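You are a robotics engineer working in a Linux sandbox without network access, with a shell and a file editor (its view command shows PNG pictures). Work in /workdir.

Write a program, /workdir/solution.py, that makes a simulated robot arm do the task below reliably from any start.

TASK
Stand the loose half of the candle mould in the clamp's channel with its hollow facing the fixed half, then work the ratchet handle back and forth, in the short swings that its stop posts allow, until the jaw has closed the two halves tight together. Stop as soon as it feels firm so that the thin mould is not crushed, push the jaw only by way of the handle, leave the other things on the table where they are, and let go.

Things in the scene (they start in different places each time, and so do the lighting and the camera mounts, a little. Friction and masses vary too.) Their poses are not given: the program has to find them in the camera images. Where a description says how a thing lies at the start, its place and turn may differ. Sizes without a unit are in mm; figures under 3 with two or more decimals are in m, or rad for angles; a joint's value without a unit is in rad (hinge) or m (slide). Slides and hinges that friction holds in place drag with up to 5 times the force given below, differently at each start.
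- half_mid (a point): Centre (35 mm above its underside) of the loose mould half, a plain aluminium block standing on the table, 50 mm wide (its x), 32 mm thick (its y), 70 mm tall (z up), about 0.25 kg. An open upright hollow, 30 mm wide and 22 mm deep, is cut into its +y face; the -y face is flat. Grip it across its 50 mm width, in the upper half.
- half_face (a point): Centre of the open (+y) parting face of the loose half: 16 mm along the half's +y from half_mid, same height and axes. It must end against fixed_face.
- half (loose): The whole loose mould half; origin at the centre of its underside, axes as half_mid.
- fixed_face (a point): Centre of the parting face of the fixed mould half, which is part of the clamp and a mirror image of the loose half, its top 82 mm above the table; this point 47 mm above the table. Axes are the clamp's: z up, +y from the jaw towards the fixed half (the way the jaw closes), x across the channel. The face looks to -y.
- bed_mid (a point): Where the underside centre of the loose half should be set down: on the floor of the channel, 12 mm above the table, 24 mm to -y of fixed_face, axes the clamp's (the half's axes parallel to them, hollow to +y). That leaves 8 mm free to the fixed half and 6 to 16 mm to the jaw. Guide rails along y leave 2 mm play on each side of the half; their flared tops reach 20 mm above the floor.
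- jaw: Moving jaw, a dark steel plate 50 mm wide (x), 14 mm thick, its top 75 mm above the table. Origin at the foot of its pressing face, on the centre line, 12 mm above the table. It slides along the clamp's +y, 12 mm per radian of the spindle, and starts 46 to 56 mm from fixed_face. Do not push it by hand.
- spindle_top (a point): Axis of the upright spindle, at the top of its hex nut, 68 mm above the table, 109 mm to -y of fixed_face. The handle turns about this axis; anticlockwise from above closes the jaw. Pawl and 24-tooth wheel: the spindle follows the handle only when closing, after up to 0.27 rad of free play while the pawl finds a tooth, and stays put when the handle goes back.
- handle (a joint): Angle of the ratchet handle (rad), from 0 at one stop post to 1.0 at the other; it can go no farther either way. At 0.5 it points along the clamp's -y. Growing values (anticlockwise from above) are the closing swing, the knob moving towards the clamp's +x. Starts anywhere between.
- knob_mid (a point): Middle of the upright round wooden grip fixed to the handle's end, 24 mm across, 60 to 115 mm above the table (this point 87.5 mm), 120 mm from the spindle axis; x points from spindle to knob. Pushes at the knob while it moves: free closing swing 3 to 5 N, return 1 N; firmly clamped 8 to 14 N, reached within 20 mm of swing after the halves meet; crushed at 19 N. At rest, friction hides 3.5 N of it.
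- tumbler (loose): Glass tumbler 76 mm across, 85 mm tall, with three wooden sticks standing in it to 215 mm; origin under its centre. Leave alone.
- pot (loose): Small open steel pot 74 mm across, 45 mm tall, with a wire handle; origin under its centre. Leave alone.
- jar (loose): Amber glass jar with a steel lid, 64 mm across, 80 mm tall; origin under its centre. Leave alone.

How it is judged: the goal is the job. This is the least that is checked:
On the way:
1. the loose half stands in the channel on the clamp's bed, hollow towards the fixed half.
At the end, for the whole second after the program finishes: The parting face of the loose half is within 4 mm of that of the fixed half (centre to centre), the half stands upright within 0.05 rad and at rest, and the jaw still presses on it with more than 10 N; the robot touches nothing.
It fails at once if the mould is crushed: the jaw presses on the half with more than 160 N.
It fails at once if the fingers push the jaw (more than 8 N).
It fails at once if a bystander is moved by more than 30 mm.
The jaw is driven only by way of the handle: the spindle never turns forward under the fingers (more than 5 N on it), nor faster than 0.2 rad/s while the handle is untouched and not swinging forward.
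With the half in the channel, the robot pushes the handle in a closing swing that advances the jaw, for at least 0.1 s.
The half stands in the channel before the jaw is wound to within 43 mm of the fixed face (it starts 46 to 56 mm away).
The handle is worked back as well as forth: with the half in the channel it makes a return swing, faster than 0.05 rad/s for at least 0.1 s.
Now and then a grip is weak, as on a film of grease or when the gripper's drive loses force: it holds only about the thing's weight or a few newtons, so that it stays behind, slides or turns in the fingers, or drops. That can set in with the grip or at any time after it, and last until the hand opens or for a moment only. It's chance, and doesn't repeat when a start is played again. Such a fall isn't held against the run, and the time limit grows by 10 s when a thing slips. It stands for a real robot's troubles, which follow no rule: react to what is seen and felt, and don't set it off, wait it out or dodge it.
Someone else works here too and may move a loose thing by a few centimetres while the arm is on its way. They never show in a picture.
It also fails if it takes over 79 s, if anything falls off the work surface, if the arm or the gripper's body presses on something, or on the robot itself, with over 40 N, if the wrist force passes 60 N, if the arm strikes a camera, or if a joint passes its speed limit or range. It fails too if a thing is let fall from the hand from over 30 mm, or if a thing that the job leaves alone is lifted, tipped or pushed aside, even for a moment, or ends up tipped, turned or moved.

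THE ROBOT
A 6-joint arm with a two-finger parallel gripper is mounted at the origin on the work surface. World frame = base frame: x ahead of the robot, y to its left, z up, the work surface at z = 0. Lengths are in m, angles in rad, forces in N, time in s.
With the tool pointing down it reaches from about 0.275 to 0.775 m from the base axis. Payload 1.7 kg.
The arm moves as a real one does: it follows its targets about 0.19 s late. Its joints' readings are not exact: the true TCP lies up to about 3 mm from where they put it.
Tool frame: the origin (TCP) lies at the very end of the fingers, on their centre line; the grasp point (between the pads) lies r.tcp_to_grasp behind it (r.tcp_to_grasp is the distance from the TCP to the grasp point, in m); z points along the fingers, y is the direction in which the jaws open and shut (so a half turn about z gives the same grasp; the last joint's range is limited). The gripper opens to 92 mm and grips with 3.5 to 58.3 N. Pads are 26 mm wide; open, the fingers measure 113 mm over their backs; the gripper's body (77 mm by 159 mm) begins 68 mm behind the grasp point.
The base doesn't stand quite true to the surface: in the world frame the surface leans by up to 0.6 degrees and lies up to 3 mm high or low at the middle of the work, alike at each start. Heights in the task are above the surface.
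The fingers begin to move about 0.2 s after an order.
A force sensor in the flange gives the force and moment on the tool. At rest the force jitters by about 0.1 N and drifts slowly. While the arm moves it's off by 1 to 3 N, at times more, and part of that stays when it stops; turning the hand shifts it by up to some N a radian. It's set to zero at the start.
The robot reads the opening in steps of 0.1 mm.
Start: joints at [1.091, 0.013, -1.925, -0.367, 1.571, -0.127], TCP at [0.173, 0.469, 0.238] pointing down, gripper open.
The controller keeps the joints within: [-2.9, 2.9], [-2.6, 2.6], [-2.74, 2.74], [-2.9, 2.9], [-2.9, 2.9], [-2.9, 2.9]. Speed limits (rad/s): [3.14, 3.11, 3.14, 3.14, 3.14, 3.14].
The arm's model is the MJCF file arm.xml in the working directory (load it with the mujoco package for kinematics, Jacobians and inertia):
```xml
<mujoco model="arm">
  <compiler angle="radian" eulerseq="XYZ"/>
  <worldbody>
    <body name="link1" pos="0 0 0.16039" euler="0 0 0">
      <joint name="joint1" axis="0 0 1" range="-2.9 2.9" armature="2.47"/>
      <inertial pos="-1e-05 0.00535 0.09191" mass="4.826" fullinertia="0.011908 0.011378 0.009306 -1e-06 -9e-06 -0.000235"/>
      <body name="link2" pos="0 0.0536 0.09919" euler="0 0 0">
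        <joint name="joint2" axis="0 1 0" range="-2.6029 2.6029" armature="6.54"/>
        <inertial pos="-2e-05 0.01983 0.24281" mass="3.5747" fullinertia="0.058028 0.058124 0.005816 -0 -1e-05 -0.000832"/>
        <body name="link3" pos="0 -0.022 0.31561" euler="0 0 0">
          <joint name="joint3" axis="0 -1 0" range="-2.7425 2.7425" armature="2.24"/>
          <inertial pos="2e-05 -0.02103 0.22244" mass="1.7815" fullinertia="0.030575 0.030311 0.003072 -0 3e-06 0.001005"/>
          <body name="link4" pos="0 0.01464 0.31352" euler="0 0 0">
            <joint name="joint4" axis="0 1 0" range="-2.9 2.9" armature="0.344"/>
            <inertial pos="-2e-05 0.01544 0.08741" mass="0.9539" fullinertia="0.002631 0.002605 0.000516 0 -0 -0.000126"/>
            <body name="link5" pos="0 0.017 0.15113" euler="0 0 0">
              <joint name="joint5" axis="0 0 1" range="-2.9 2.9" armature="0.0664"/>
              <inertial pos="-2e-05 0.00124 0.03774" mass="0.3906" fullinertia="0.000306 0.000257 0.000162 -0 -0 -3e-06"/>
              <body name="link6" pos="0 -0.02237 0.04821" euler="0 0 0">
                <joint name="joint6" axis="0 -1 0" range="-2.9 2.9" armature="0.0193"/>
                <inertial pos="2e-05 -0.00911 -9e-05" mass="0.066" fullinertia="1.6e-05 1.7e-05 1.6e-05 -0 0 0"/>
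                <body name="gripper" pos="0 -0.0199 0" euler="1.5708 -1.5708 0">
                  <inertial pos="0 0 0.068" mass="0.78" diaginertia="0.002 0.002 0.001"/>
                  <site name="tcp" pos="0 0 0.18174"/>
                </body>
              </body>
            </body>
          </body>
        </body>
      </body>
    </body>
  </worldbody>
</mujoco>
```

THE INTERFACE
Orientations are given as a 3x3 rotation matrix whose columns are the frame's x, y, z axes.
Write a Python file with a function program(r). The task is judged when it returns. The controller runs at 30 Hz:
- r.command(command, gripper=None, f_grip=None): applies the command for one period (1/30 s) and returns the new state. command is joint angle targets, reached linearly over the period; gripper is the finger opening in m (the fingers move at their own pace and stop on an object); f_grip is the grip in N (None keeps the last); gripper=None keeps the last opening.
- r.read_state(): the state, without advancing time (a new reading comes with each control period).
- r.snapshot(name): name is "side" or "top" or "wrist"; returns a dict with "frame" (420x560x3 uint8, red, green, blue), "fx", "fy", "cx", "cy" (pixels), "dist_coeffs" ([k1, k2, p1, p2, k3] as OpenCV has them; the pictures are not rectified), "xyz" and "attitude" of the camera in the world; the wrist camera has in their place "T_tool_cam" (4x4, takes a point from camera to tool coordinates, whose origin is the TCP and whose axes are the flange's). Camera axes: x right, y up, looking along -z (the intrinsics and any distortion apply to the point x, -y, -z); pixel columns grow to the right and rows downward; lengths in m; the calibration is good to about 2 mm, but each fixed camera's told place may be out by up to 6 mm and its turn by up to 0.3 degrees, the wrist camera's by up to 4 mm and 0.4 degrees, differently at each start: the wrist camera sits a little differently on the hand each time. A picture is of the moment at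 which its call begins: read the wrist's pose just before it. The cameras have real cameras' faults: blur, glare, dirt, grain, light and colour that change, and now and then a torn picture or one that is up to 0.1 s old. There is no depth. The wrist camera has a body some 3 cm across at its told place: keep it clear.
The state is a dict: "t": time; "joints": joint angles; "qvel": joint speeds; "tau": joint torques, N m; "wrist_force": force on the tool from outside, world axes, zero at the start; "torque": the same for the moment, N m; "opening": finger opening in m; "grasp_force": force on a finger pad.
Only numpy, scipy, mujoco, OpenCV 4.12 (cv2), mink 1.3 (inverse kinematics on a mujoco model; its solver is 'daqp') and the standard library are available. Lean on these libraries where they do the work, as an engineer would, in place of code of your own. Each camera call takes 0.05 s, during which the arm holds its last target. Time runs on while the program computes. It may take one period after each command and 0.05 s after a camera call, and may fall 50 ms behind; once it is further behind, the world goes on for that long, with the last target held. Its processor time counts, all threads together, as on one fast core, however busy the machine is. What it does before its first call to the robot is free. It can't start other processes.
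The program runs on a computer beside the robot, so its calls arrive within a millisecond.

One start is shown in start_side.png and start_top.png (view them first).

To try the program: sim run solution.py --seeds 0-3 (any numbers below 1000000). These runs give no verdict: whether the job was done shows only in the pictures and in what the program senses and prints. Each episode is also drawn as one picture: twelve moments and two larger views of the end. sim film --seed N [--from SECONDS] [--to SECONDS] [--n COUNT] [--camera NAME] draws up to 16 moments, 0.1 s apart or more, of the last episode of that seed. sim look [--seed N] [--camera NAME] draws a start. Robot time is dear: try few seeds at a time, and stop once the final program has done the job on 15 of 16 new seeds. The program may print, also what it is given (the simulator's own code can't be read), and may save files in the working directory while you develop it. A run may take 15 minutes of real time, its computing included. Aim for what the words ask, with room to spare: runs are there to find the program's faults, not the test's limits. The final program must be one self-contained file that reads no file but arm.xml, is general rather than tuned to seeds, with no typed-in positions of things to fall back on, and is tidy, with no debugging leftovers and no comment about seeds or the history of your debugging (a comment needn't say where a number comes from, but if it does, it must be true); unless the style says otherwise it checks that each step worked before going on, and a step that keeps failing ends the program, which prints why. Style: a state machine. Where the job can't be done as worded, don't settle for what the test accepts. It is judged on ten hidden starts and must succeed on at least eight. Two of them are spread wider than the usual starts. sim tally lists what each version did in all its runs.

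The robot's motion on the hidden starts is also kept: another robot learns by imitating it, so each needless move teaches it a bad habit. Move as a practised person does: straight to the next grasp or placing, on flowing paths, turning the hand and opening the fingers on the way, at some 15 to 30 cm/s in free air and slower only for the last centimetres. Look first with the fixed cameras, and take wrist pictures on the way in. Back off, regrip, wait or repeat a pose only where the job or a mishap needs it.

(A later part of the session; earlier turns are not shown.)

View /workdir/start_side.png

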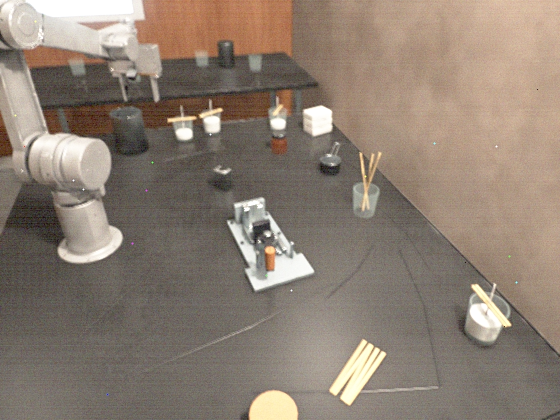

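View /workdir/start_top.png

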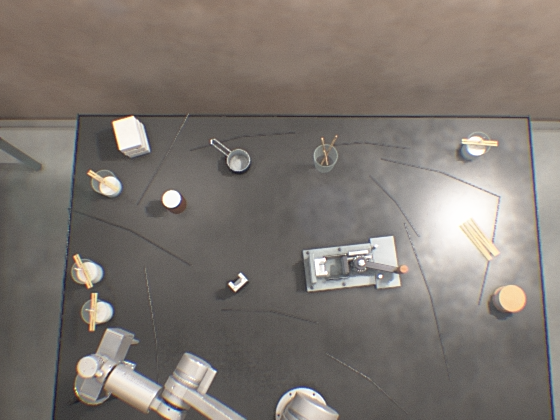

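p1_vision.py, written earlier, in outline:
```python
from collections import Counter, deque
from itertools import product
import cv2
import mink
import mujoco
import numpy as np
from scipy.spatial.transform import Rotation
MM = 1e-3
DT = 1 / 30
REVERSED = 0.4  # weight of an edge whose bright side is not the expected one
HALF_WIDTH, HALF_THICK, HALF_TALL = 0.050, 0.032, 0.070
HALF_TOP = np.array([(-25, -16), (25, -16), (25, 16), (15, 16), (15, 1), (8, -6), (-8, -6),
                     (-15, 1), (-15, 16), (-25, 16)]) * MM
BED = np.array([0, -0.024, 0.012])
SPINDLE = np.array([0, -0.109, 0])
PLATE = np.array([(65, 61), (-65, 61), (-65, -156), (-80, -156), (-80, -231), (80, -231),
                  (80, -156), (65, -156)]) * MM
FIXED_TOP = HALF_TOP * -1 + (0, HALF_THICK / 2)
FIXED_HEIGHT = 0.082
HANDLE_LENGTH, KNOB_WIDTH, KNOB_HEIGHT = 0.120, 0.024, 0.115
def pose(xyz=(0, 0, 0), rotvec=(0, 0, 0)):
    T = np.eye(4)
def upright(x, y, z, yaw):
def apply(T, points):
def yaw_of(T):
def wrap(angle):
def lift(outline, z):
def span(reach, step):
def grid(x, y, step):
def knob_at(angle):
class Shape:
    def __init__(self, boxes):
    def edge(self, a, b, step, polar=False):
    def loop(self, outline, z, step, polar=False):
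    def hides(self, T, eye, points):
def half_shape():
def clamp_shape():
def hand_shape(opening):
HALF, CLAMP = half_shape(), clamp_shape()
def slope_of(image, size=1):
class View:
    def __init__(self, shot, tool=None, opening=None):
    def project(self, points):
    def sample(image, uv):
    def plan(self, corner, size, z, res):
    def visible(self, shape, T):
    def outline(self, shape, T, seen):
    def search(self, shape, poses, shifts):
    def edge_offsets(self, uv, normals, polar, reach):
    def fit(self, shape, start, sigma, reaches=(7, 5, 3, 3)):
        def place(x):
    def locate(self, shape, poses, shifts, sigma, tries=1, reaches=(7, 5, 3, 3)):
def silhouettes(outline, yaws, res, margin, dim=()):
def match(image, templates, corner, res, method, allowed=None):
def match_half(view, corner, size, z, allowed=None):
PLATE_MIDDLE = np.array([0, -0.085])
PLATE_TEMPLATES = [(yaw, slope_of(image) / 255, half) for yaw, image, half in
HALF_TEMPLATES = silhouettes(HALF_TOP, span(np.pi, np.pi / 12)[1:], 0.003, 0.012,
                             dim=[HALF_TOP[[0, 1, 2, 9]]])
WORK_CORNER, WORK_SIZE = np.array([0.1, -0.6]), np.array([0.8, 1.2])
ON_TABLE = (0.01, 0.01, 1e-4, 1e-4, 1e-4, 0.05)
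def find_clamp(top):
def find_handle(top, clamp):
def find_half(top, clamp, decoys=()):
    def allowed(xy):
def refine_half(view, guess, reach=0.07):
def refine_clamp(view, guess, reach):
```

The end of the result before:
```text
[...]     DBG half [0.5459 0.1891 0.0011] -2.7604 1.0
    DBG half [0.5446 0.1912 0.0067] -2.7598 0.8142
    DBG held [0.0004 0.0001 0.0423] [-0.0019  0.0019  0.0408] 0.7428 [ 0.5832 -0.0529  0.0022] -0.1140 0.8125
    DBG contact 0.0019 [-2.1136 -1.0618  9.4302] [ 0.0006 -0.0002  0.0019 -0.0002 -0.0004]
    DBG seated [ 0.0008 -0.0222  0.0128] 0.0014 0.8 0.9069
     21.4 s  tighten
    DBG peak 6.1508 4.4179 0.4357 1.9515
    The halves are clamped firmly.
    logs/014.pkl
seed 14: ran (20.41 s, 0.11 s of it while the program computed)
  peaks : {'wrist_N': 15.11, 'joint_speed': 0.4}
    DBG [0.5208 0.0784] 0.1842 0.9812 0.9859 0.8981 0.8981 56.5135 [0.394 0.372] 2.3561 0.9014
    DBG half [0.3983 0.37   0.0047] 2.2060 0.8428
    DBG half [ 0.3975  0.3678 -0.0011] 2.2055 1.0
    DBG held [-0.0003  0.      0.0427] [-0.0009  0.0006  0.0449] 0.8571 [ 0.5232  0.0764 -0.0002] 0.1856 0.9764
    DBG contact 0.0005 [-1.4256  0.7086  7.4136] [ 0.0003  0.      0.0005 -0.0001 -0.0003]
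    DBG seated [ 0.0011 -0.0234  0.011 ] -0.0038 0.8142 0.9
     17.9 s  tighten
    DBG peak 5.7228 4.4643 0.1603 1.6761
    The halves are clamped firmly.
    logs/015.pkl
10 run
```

```bash
cd /workdir; sim film --seed 6 --from 2.6 --to 5.2 --n 16 --camera wrist; python - <<'E'
import pickle,lib,numpy as np,cv2
np.set_printoptions(precision=3,suppress=True)
log,shots,note=pickle.load(open('logs/006.pkl','rb'))
for q,g,s in log:
    if 2.9<s['t']<4.7: print(round(s['t'],2),lib.fk(s['joints'])[:3,3],round(s['opening'],4),round(s['grasp_force'],1),s['wrist_force'],s['torque'])
cv2.imwrite('m.png',np.hstack([s[2]['frame'][...,::-1] for s in shots[-2:]]))
E
ls -t pics | head -1
```

View /workdir/m.png

```text
picture: /workdir/pics/part_0_6.png
2.91 [0.531 0.292 0.118] 0.074 0.0 [ 1.659 -2.75   0.67 ] [-0.124 -0.059  0.116]
2.99 [0.532 0.293 0.11 ] 0.074 0.0 [ 1.966 -3.493  0.626] [-0.126 -0.071  0.125]
3.02 [0.532 0.293 0.107] 0.074 0.0 [ 2.013 -3.11  -0.236] [-0.107 -0.086  0.119]
3.06 [0.533 0.293 0.104] 0.074 0.0 [ 2.736 -3.008  0.276] [-0.119 -0.084  0.139]
3.09 [0.533 0.294 0.102] 0.074 0.0 [ 2.653 -3.365 -0.055] [-0.126 -0.069  0.134]
3.12 [0.534 0.294 0.101] 0.074 0.0 [ 2.499 -3.572  1.047] [-0.136 -0.073  0.141]
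3.16 [0.535 0.294 0.099] 0.074 0.0 [ 2.229 -2.596  1.113] [-0.14  -0.066  0.128]
3.19 [0.535 0.294 0.097] 0.074 0.0 [ 2.608 -2.83   0.905] [-0.124 -0.079  0.134]
3.23 [0.536 0.295 0.095] 0.074 0.0 [ 2.832 -3.081  1.249] [-0.126 -0.076  0.136]
3.26 [0.537 0.295 0.093] 0.074 0.0 [ 2.398 -3.471  0.67 ] [-0.123 -0.076  0.134]
3.29 [0.537 0.295 0.09 ] 0.074 0.0 [ 2.436 -3.828  0.583] [-0.133 -0.082  0.146]
3.33 [0.538 0.295 0.087] 0.074 0.0 [ 2.502 -2.928  1.395] [-0.115 -0.082  0.122]
3.36 [0.538 0.295 0.083] 0.074 0.0 [ 3.201 -3.232  1.306] [-0.13  -0.094  0.151]
3.39 [0.538 0.295 0.078] 0.074 0.0 [ 2.941 -3.004  0.412] [-0.108 -0.083  0.132]
3.42 [0.537 0.295 0.074] 0.074 0.0 [ 2.414 -3.135  0.415] [-0.118 -0.08   0.141]
3.46 [0.537 0.295 0.069] 0.074 0.0 [ 2.462 -3.257  0.849] [-0.139 -0.062  0.134]
3.49 [0.537 0.295 0.065] 0.074 0.0 [ 2.374 -3.198  0.066] [-0.124 -0.061  0.126]
3.52 [0.537 0.295 0.061] 0.074 0.0 [ 3.098 -4.066 -0.874] [-0.121 -0.085  0.145]
3.56 [0.536 0.295 0.057] 0.074 0.0 [ 2.631 -4.223 -0.434] [-0.141 -0.089  0.149]
3.59 [0.536 0.295 0.053] 0.074 0.0 [ 2.116 -3.409  0.151] [-0.108 -0.059  0.117]
3.62 [0.536 0.295 0.05 ] 0.074 0.0 [ 1.754 -3.894  0.364] [-0.118 -0.076  0.142]
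3.66 [0.536 0.295 0.048] 0.074 0.0 [ 1.585 -3.859  0.161] [-0.132 -0.054  0.115]
3.69 [0.536 0.294 0.046] 0.074 0.0 [ 2.053 -3.3    0.04 ] [-0.114 -0.074  0.128]
3.73 [0.536 0.294 0.044] 0.074 0.0 [ 2.44  -3.4    0.409] [-0.125 -0.069  0.127]
3.76 [0.536 0.294 0.043] 0.074 0.0 [ 2.151 -3.683  0.296] [-0.133 -0.058  0.126]
3.79 [0.536 0.294 0.043] 0.071 0.0 [ 2.217 -3.514  0.459] [-0.136 -0.063  0.135]
3.83 [0.536 0.294 0.043] 0.065 0.0 [ 2.335 -3.697  0.296] [-0.131 -0.075  0.138]
3.86 [0.536 0.295 0.043] 0.0575 0.0 [ 2.279 -3.545 -0.222] [-0.123 -0.078  0.127]
3.89 [0.536 0.295 0.043] 0.0499 21.0 [ 2.704 -7.601  0.397] [-1.518 -0.072  0.17 ]
3.92 [0.536 0.295 0.043] 0.0499 25.0 [ 2.61  -2.569 -1.092] [-0.081 -0.118  0.132]
3.96 [0.536 0.295 0.043] 0.0499 25.0 [ 3.21  -3.06  -0.162] [-0.139 -0.145  0.131]
3.99 [0.536 0.295 0.043] 0.0499 25.0 [ 2.554 -3.063 -0.544] [-0.171 -0.085  0.126]
4.03 [0.536 0.295 0.043] 0.0499 25.0 [ 2.607 -3.3   -0.112] [-0.173 -0.103  0.132]
4.06 [0.536 0.295 0.043] 0.0499 25.0 [ 2.311 -3.485  0.536] [-0.249 -0.062  0.13 ]
4.09 [0.536 0.295 0.043] 0.0499 17.3 [ 2.572 -3.117  0.206] [-0.186 -0.087  0.122]
4.12 [0.536 0.295 0.043] 0.0499 15.9 [ 2.288 -3.323  0.012] [-0.185 -0.078  0.127]
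4.16 [0.536 0.295 0.043] 0.0499 15.5 [ 2.624 -3.21   0.467] [-0.199 -0.093  0.133]
4.19 [0.536 0.295 0.043] 0.0499 15.5 [ 3.596 -3.494  0.524] [-0.298 -0.237  0.142]
4.22 [0.536 0.295 0.043] 0.0499 15.4 [ 4.001 -3.319 -0.464] [-0.129 -0.245  0.16 ]
4.26 [0.535 0.294 0.043] 0.0499 15.4 [ 2.249 -3.146 -2.154] [-0.068 -0.115  0.128]
4.29 [0.534 0.294 0.045] 0.0499 15.4 [ 2.545 -3.16  -2.476] [-0.086 -0.083  0.146]
4.33 [0.533 0.294 0.048] 0.0499 15.4 [ 2.176 -3.105 -2.371] [-0.069 -0.092  0.136]
4.36 [0.533 0.294 0.052] 0.0499 15.4 [ 2.721 -2.124 -2.281] [-0.034 -0.107  0.125]
4.39 [0.533 0.294 0.057] 0.0499 15.4 [ 1.98  -2.479 -2.916] [-0.042 -0.097  0.129]
4.42 [0.532 0.294 0.063] 0.0498 15.4 [ 1.96  -2.648 -2.175] [-0.076 -0.095  0.143]
4.46 [0.532 0.294 0.069] 0.0482 0.0 [ 1.919 -2.749 -2.274] [-0.066 -0.065  0.126]
4.49 [0.532 0.294 0.077] 0.0416 0.0 [ 3.204 -3.923 -1.42 ] [-0.095 -0.102  0.151]
4.53 [0.532 0.294 0.085] 0.0382 0.0 [ 1.795 -3.934  0.023] [-0.097 -0.091  0.116]
4.56 [0.532 0.293 0.093] 0.0367 0.0 [ 1.823 -3.688 -0.396] [-0.091 -0.065  0.146]
4.59 [0.533 0.293 0.1  ] 0.0357 0.0 [ 1.321 -4.65   2.789] [-0.175 -0.019  0.127]
4.62 [0.535 0.294 0.104] 0.0354 0.0 [ 2.309 -2.724  3.734] [-0.047 -0.089  0.111]
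4.66 [0.536 0.295 0.102] 0.0352 0.0 [ 1.956 -3.621  3.428] [-0.113 -0.088  0.131]
4.69 [0.536 0.295 0.098] 0.0351 0.0 [ 2.537 -3.352  2.312] [-0.095 -0.12   0.122]
part_0_6.png
```

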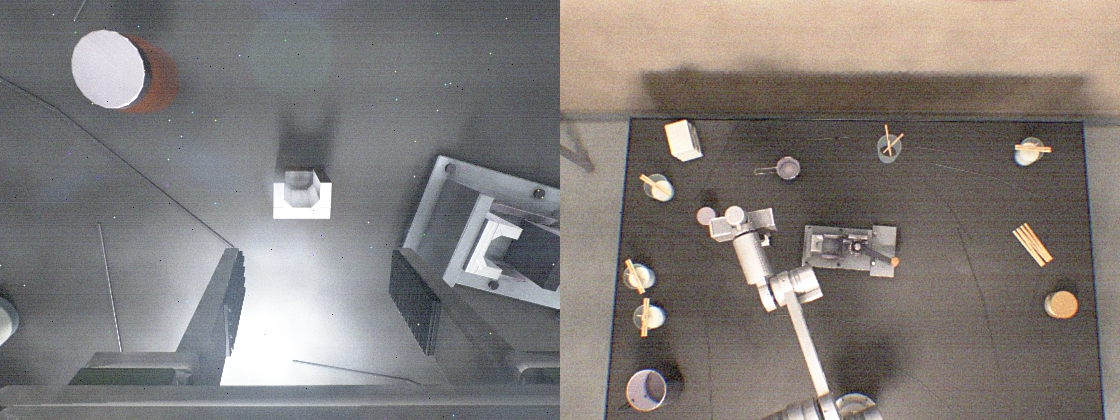

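```bash
cd /workdir; python - <<'E'
import pickle,lib,numpy as np,glob
for f in sorted(glob.glob('logs/*.pkl'))[2:]:
    log,shots,note=pickle.load(open(f,'rb'))
    t,o,g=np.array([(s['t'],s['opening'],s['grasp_force']) for _,_,s in log]).T;c=np.array([x[1] for x in log],float)
    h=(c==c[(c>.03)&(c<.04)][0])&(g>0);k=(c<.01)&(g>0)
    print(f,'half',g[h][2:].min().round(1),g[h].max().round(1),'knob',(g[k][2:].min().round(1),g[k].max().round(1),o[k].max().round(4)) if k.any() else '')
E
cat > t8.py <<'E'
from p1_vision import *
import pickle
o=[]
for k in range(16):
    top=View(pickle.load(open(f'data/s{k}.pkl','rb'))['top'])
    plan=top.plan(WORK_CORNER,WORK_SIZE,.04,.004).astype(np.uint8)
    m=cv2.absdiff(cv2.medianBlur(plan,5),cv2.medianBlur(plan,41))>18
    im=cv2.cvtColor(plan,cv2.COLOR_GRAY2BGR);im[m,2]=255;im[m,0]=0;o.append(im)
cv2.imwrite('m.png',np.vstack([np.hstack(o[:8]),np.hstack(o[8:])]))
E
python t8.py
```

View /workdir/m.png

```text
logs/002.pkl half 25.0 25.0 knob (np.float64(10.0), np.float64(11.1), np.float64(0.0238))
logs/003.pkl half 25.0 25.0 knob (np.float64(10.0), np.float64(10.0), np.float64(0.0238))
logs/004.pkl half 25.0 25.0 knob (np.float64(10.0), np.float64(11.9), np.float64(0.0238))
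logs/005.pkl half 25.0 25.0 knob (np.float64(10.0), np.float64(14.4), np.float64(0.0238))
logs/006.pkl half 0.0 25.0 knob 
logs/007.pkl half 25.0 25.0 knob (np.float64(10.0), np.float64(10.0), np.float64(0.0238))
logs/008.pkl half 25.0 25.0 knob (np.float64(10.0), np.float64(10.0), np.float64(0.0238))
logs/009.pkl half 25.0 25.0 knob (np.float64(10.0), np.float64(10.1), np.float64(0.0238))
logs/010.pkl half 25.0 25.0 knob (np.float64(10.0), np.float64(10.0), np.float64(0.0238))
logs/011.pkl half 24.9 25.0 knob (np.float64(10.0), np.float64(10.0), np.float64(0.0238))
logs/012.pkl half 24.9 24.9 knob (np.float64(10.0), np.float64(10.0), np.float64(0.0238))
logs/013.pkl half 25.0 25.0 knob (np.float64(10.0), np.float64(10.0), np.float64(0.0308))
logs/014.pkl half 25.0 25.0 knob (np.float64(10.0), np.float64(10.0), np.float64(0.0238))
logs/015.pkl half 25.0 25.0 knob (np.float64(10.0), np.float64(10.1), np.float64(0.0238))
```

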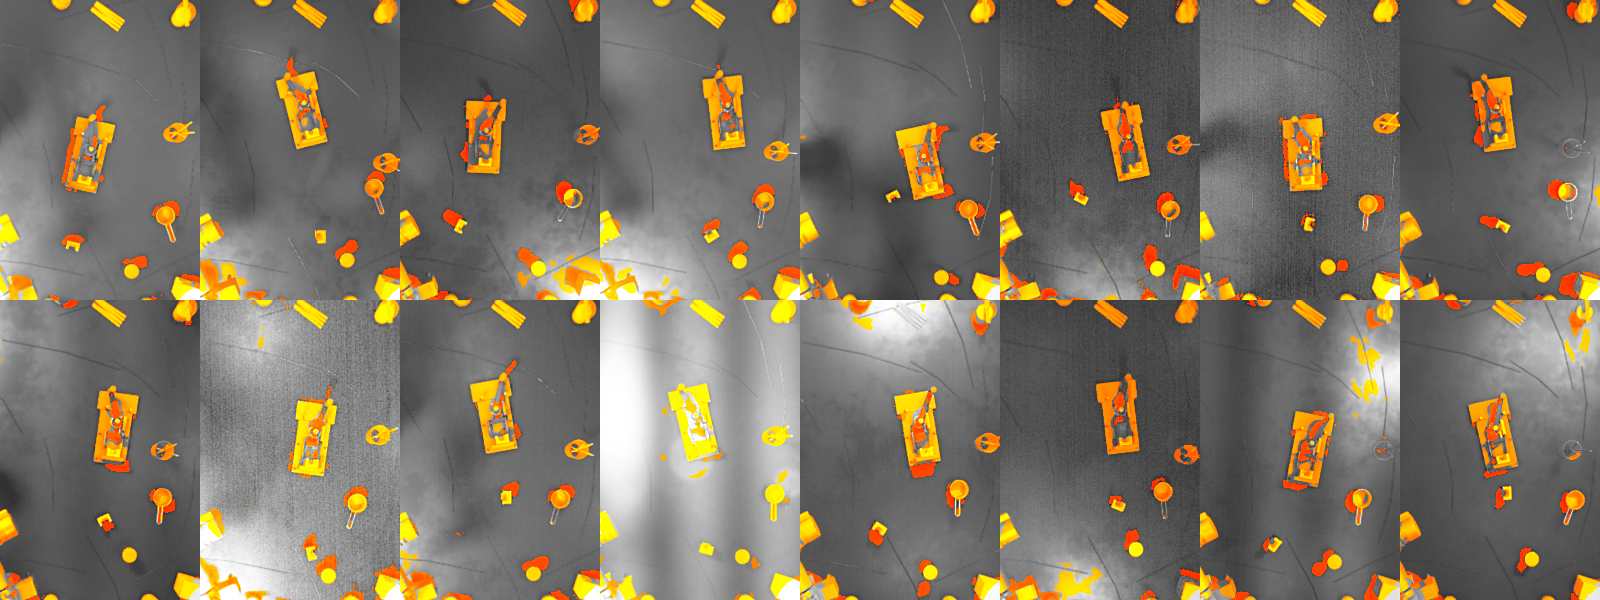

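```bash
cd /workdir; mkdir -p looks; for s in $(seq 100 179); do f=$(sim look --seed $s --camera top | awk '{print $2}'); mv $f looks/$s.png; done; cat > t9.py <<'E'
from p1_vision import *
import pickle,glob
sh=pickle.load(open('data/s0.pkl','rb'))['top']
o=[];R=[]
for f in sorted(glob.glob('looks/*.png')):
    v=View({**sh,'frame':cv2.imread(f)[...,::-1].copy()});C,s=find_clamp(v);a,w=find_handle(v,C);H,sc=find_half(v,C)
    X,Y=np.meshgrid(np.arange(-.1,.32,.003),np.arange(.2,-.35,-.003))
    im=v.sample(v.colour,v.project(apply(C,np.stack([X,Y,X*0+.19],-1))))[...,::-1].copy()
    px=lambda x,y:(int((x+.1)/.003),int((.2-y)/.003))
    cv2.rectangle(im,px(-.08,.014),px(.08,-.062),(0,255,0));k=knob_at(.95);cv2.rectangle(im,px(k[0]-.08,k[1]+.038),px(k[0]+.08,k[1]-.038),(0,255,0))
    o.append(im);R.append([*C[:2,3],yaw_of(C),s,a,w,*H[:2,3],sc])
R=np.array(R);np.set_printoptions(precision=3,suppress=True);print(R.min(0),R.max(0),np.sort(R[:,3])[:5],np.sort(R[:,5])[:5],np.sort(R[:,8])[:8],R[np.argsort(R[:,8])[:4]],np.argsort(R[:,8])[:4],sep='\n')
o+=[o[0]*0]*4
cv2.imwrite('m.png',np.vstack([np.hstack(o[i:i+12]) for i in range(0,84,12)]))
E
OMP_NUM_THREADS=1 python t9.py
```

View /workdir/m.png

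```text
[ 0.409 -0.118 -0.287  0.892 -0.004 28.419  0.364  0.12   0.726]
[  0.69    0.183   0.234   1.      0.993 100.176   0.655   0.417   0.951]
[0.892 0.915 0.92  0.934 0.939]
[28.419 31.784 32.514 40.865 42.176]
[0.726 0.821 0.824 0.826 0.828 0.837 0.841 0.846]
[[ 0.563  0.019  0.141  0.986  0.672 74.486  0.556  0.339  0.726]
 [ 0.498 -0.03  -0.202  0.92   0.06  53.257  0.52   0.324  0.821]
 [ 0.585  0.067  0.23   0.995  0.613 57.932  0.466  0.408  0.824]
 [ 0.589 -0.044  0.129  1.     0.033 56.784  0.583  0.372  0.826]]
[63 19 16 76]
```

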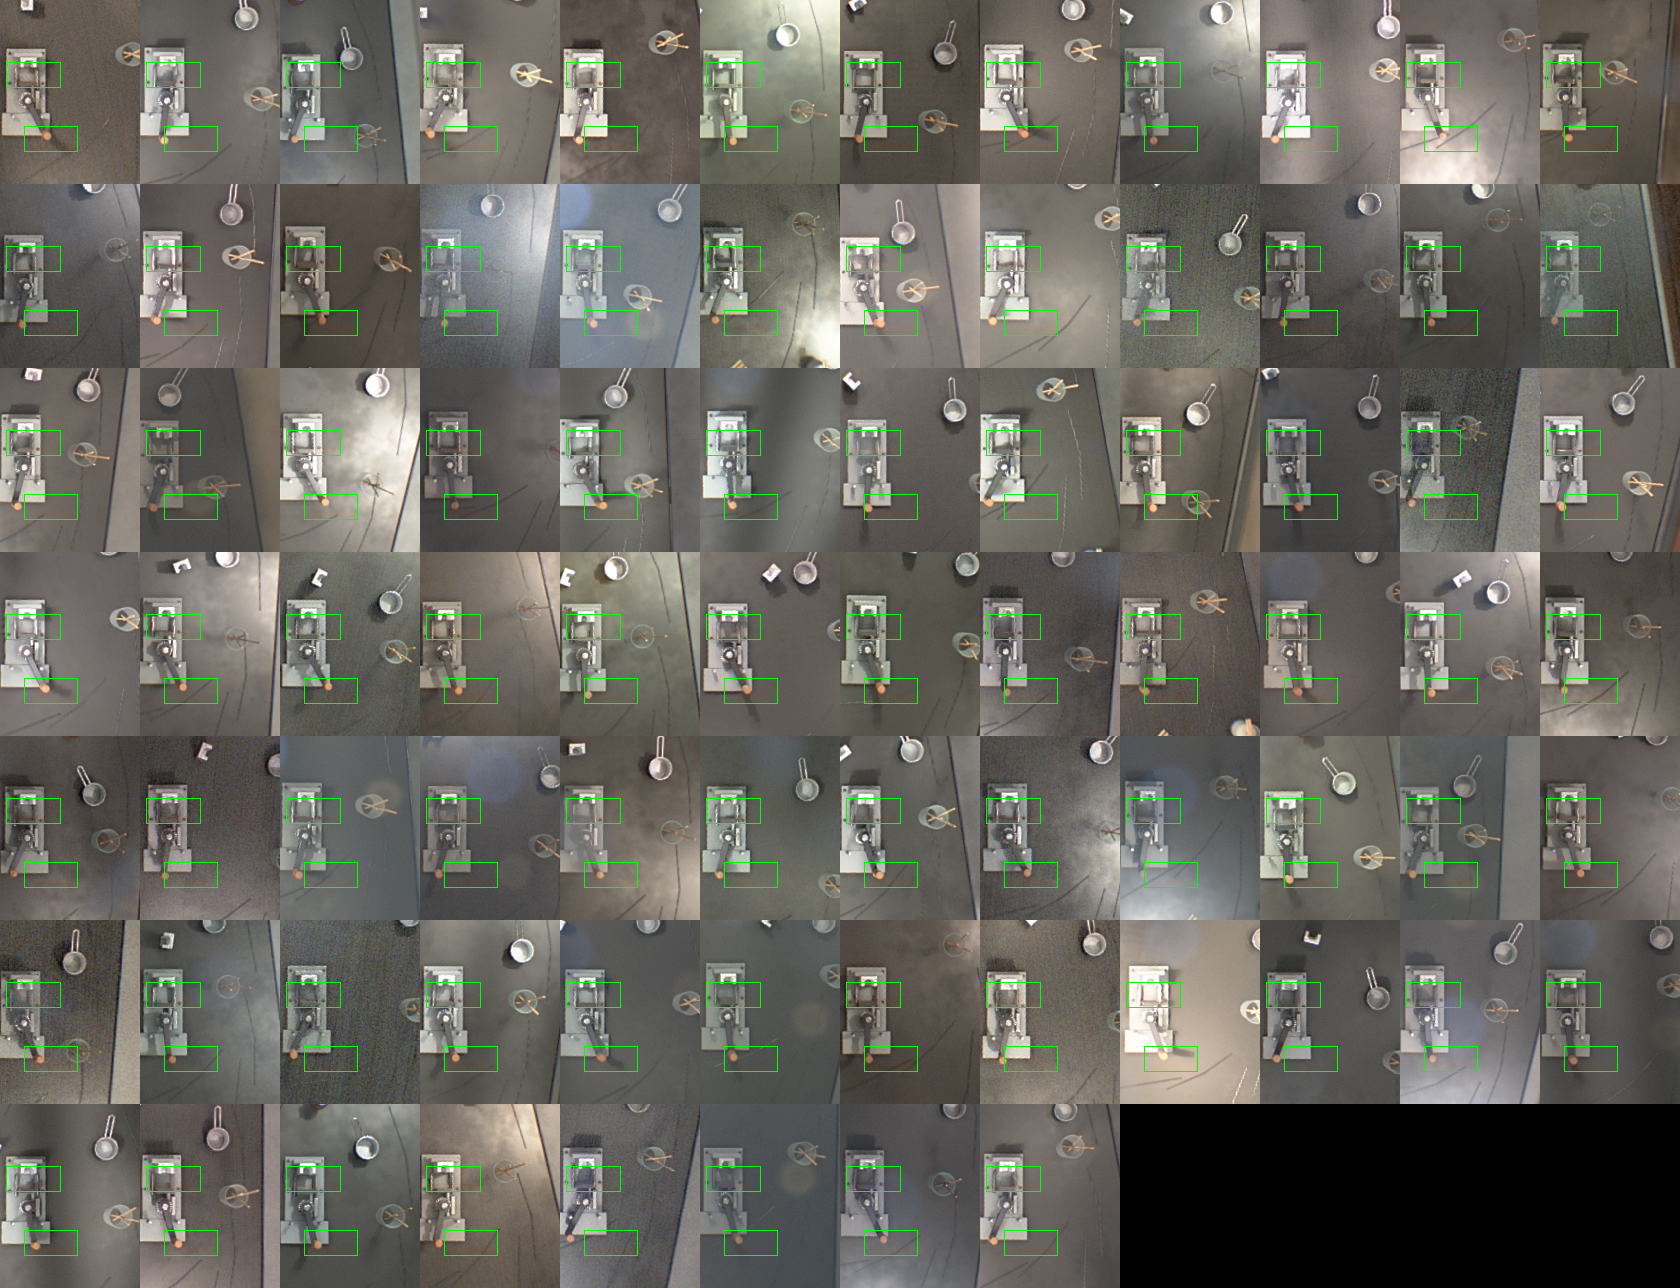

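```bash
cd /workdir; cat > t10.py <<'E'
from p1_vision import *
import pickle,glob
sh=pickle.load(open('data/s0.pkl','rb'))['top']
o=[]
for n in (102,132,160,128,125,134,163):
    v=View({**sh,'frame':cv2.imread(f'looks/{n}.png')[...,::-1].copy()});C,s=find_clamp(v);H,_=find_half(v,C)
    X,Y=np.meshgrid(np.arange(-.1,.3,.001),np.arange(.1,-.35,-.001))
    im=v.sample(v.colour,v.project(apply(C,np.stack([X,Y,X*0+.2],-1))))[...,::-1].copy()
    px=lambda x,y:(int((x+.1)/.001),int((.1-y)/.001))
    cv2.rectangle(im,px(-.08,.014),px(.08,-.062),(0,255,0));k=knob_at(.93);cv2.rectangle(im,px(k[0]-.08,k[1]+.038),px(k[0]+.08,k[1]-.038),(0,255,0))
    o.append(im)
im=v.colour[...,::-1].copy();cv2.circle(im,tuple(v.project(apply(H,(0,0,.07))).astype(int)),14,(0,0,255));o.append(np.pad(im[:,50:450],((0,o[0].shape[0]-420),(0,0),(0,0))))
cv2.imwrite('m.png',np.vstack([np.hstack(o[:4]),np.hstack(o[4:])]))
E
python t10.py
```

View /workdir/m.png

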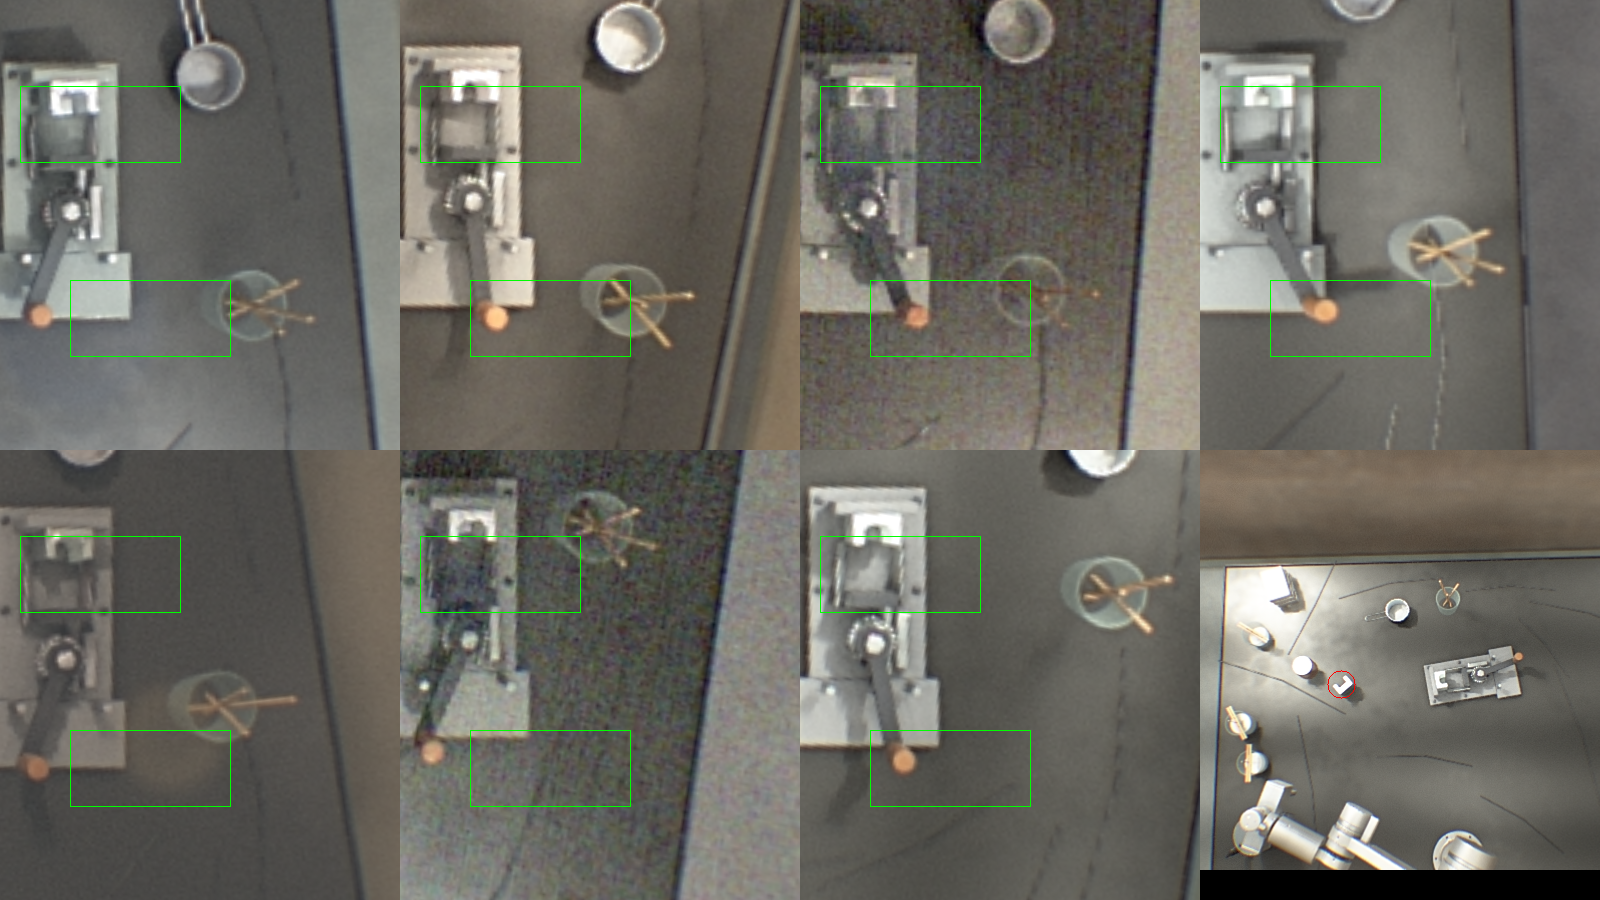

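```bash
cd /workdir; cat > t11.py <<'E'
from p1_vision import *
import pickle,glob
sh=pickle.load(open('data/s0.pkl','rb'))['top']
V=[View(pickle.load(open(f'data/s{k}.pkl','rb'))['top']) for k in range(16)]+[View({**sh,'frame':cv2.imread(f)[...,::-1].copy()}) for f in sorted(glob.glob('looks/*.png'))]
R=[]
for v in V:
    C,_=find_clamp(v);dec=[];r=[]
    for i in range(3):
        H,sc=find_half(v,C,dec);dec.append(H[:2,3])
        # brightness of a ring just outside the long faces against the top
        pts=lambda xy:v.sample(v.grey,v.project(apply(H,lift(np.array(xy)*MM,.07)))[None])[0]
        top=np.median(pts([(x,-11) for x in range(-20,21,5)]+[(s*20,y) for s in(-1,1) for y in range(-5,13,4)]))
        sides=[np.mean(pts(p)) for p in ([(x,-24) for x in range(-20,21,5)],[(x,24) for x in range(-20,21,5)],[(33,y) for y in range(-12,13,4)],[(-33,y) for y in range(-12,13,4)])]
        r+=[sc,(top-max(sides))/(top-min(sides)+1e-6)]
    R.append(r)
R=np.array(R);np.set_printoptions(precision=2,suppress=True)
print(np.sort(R[:,1])[:10]);D=np.r_[R[:,2:4],R[:,4:6]];print(D[np.argsort(-D[:,0]-.3*D[:,1])[:12]]); print(np.sort(R[:,0]-R[:,2])[:8])
s=R[:,::2]+.3*R[:,1::2];print(np.sort(s[:,0]-s[:,1:].max(1))[:8])
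E
OMP_NUM_THREADS=1 python t11.py
```

```text
[0.44 0.45 0.47 0.5  0.54 0.56 0.58 0.59 0.62 0.62]
[[0.75 0.51]
 [0.73 0.51]
 [0.74 0.37]
 [0.69 0.5 ]
 [0.67 0.52]
 [0.71 0.38]
 [0.66 0.51]
 [0.71 0.35]
 [0.72 0.33]
 [0.65 0.54]
 [0.72 0.3 ]
 [0.71 0.32]]
[0.13 0.13 0.14 0.14 0.15 0.17 0.17 0.18]
[0.19 0.25 0.26 0.26 0.26 0.27 0.27 0.27]
```

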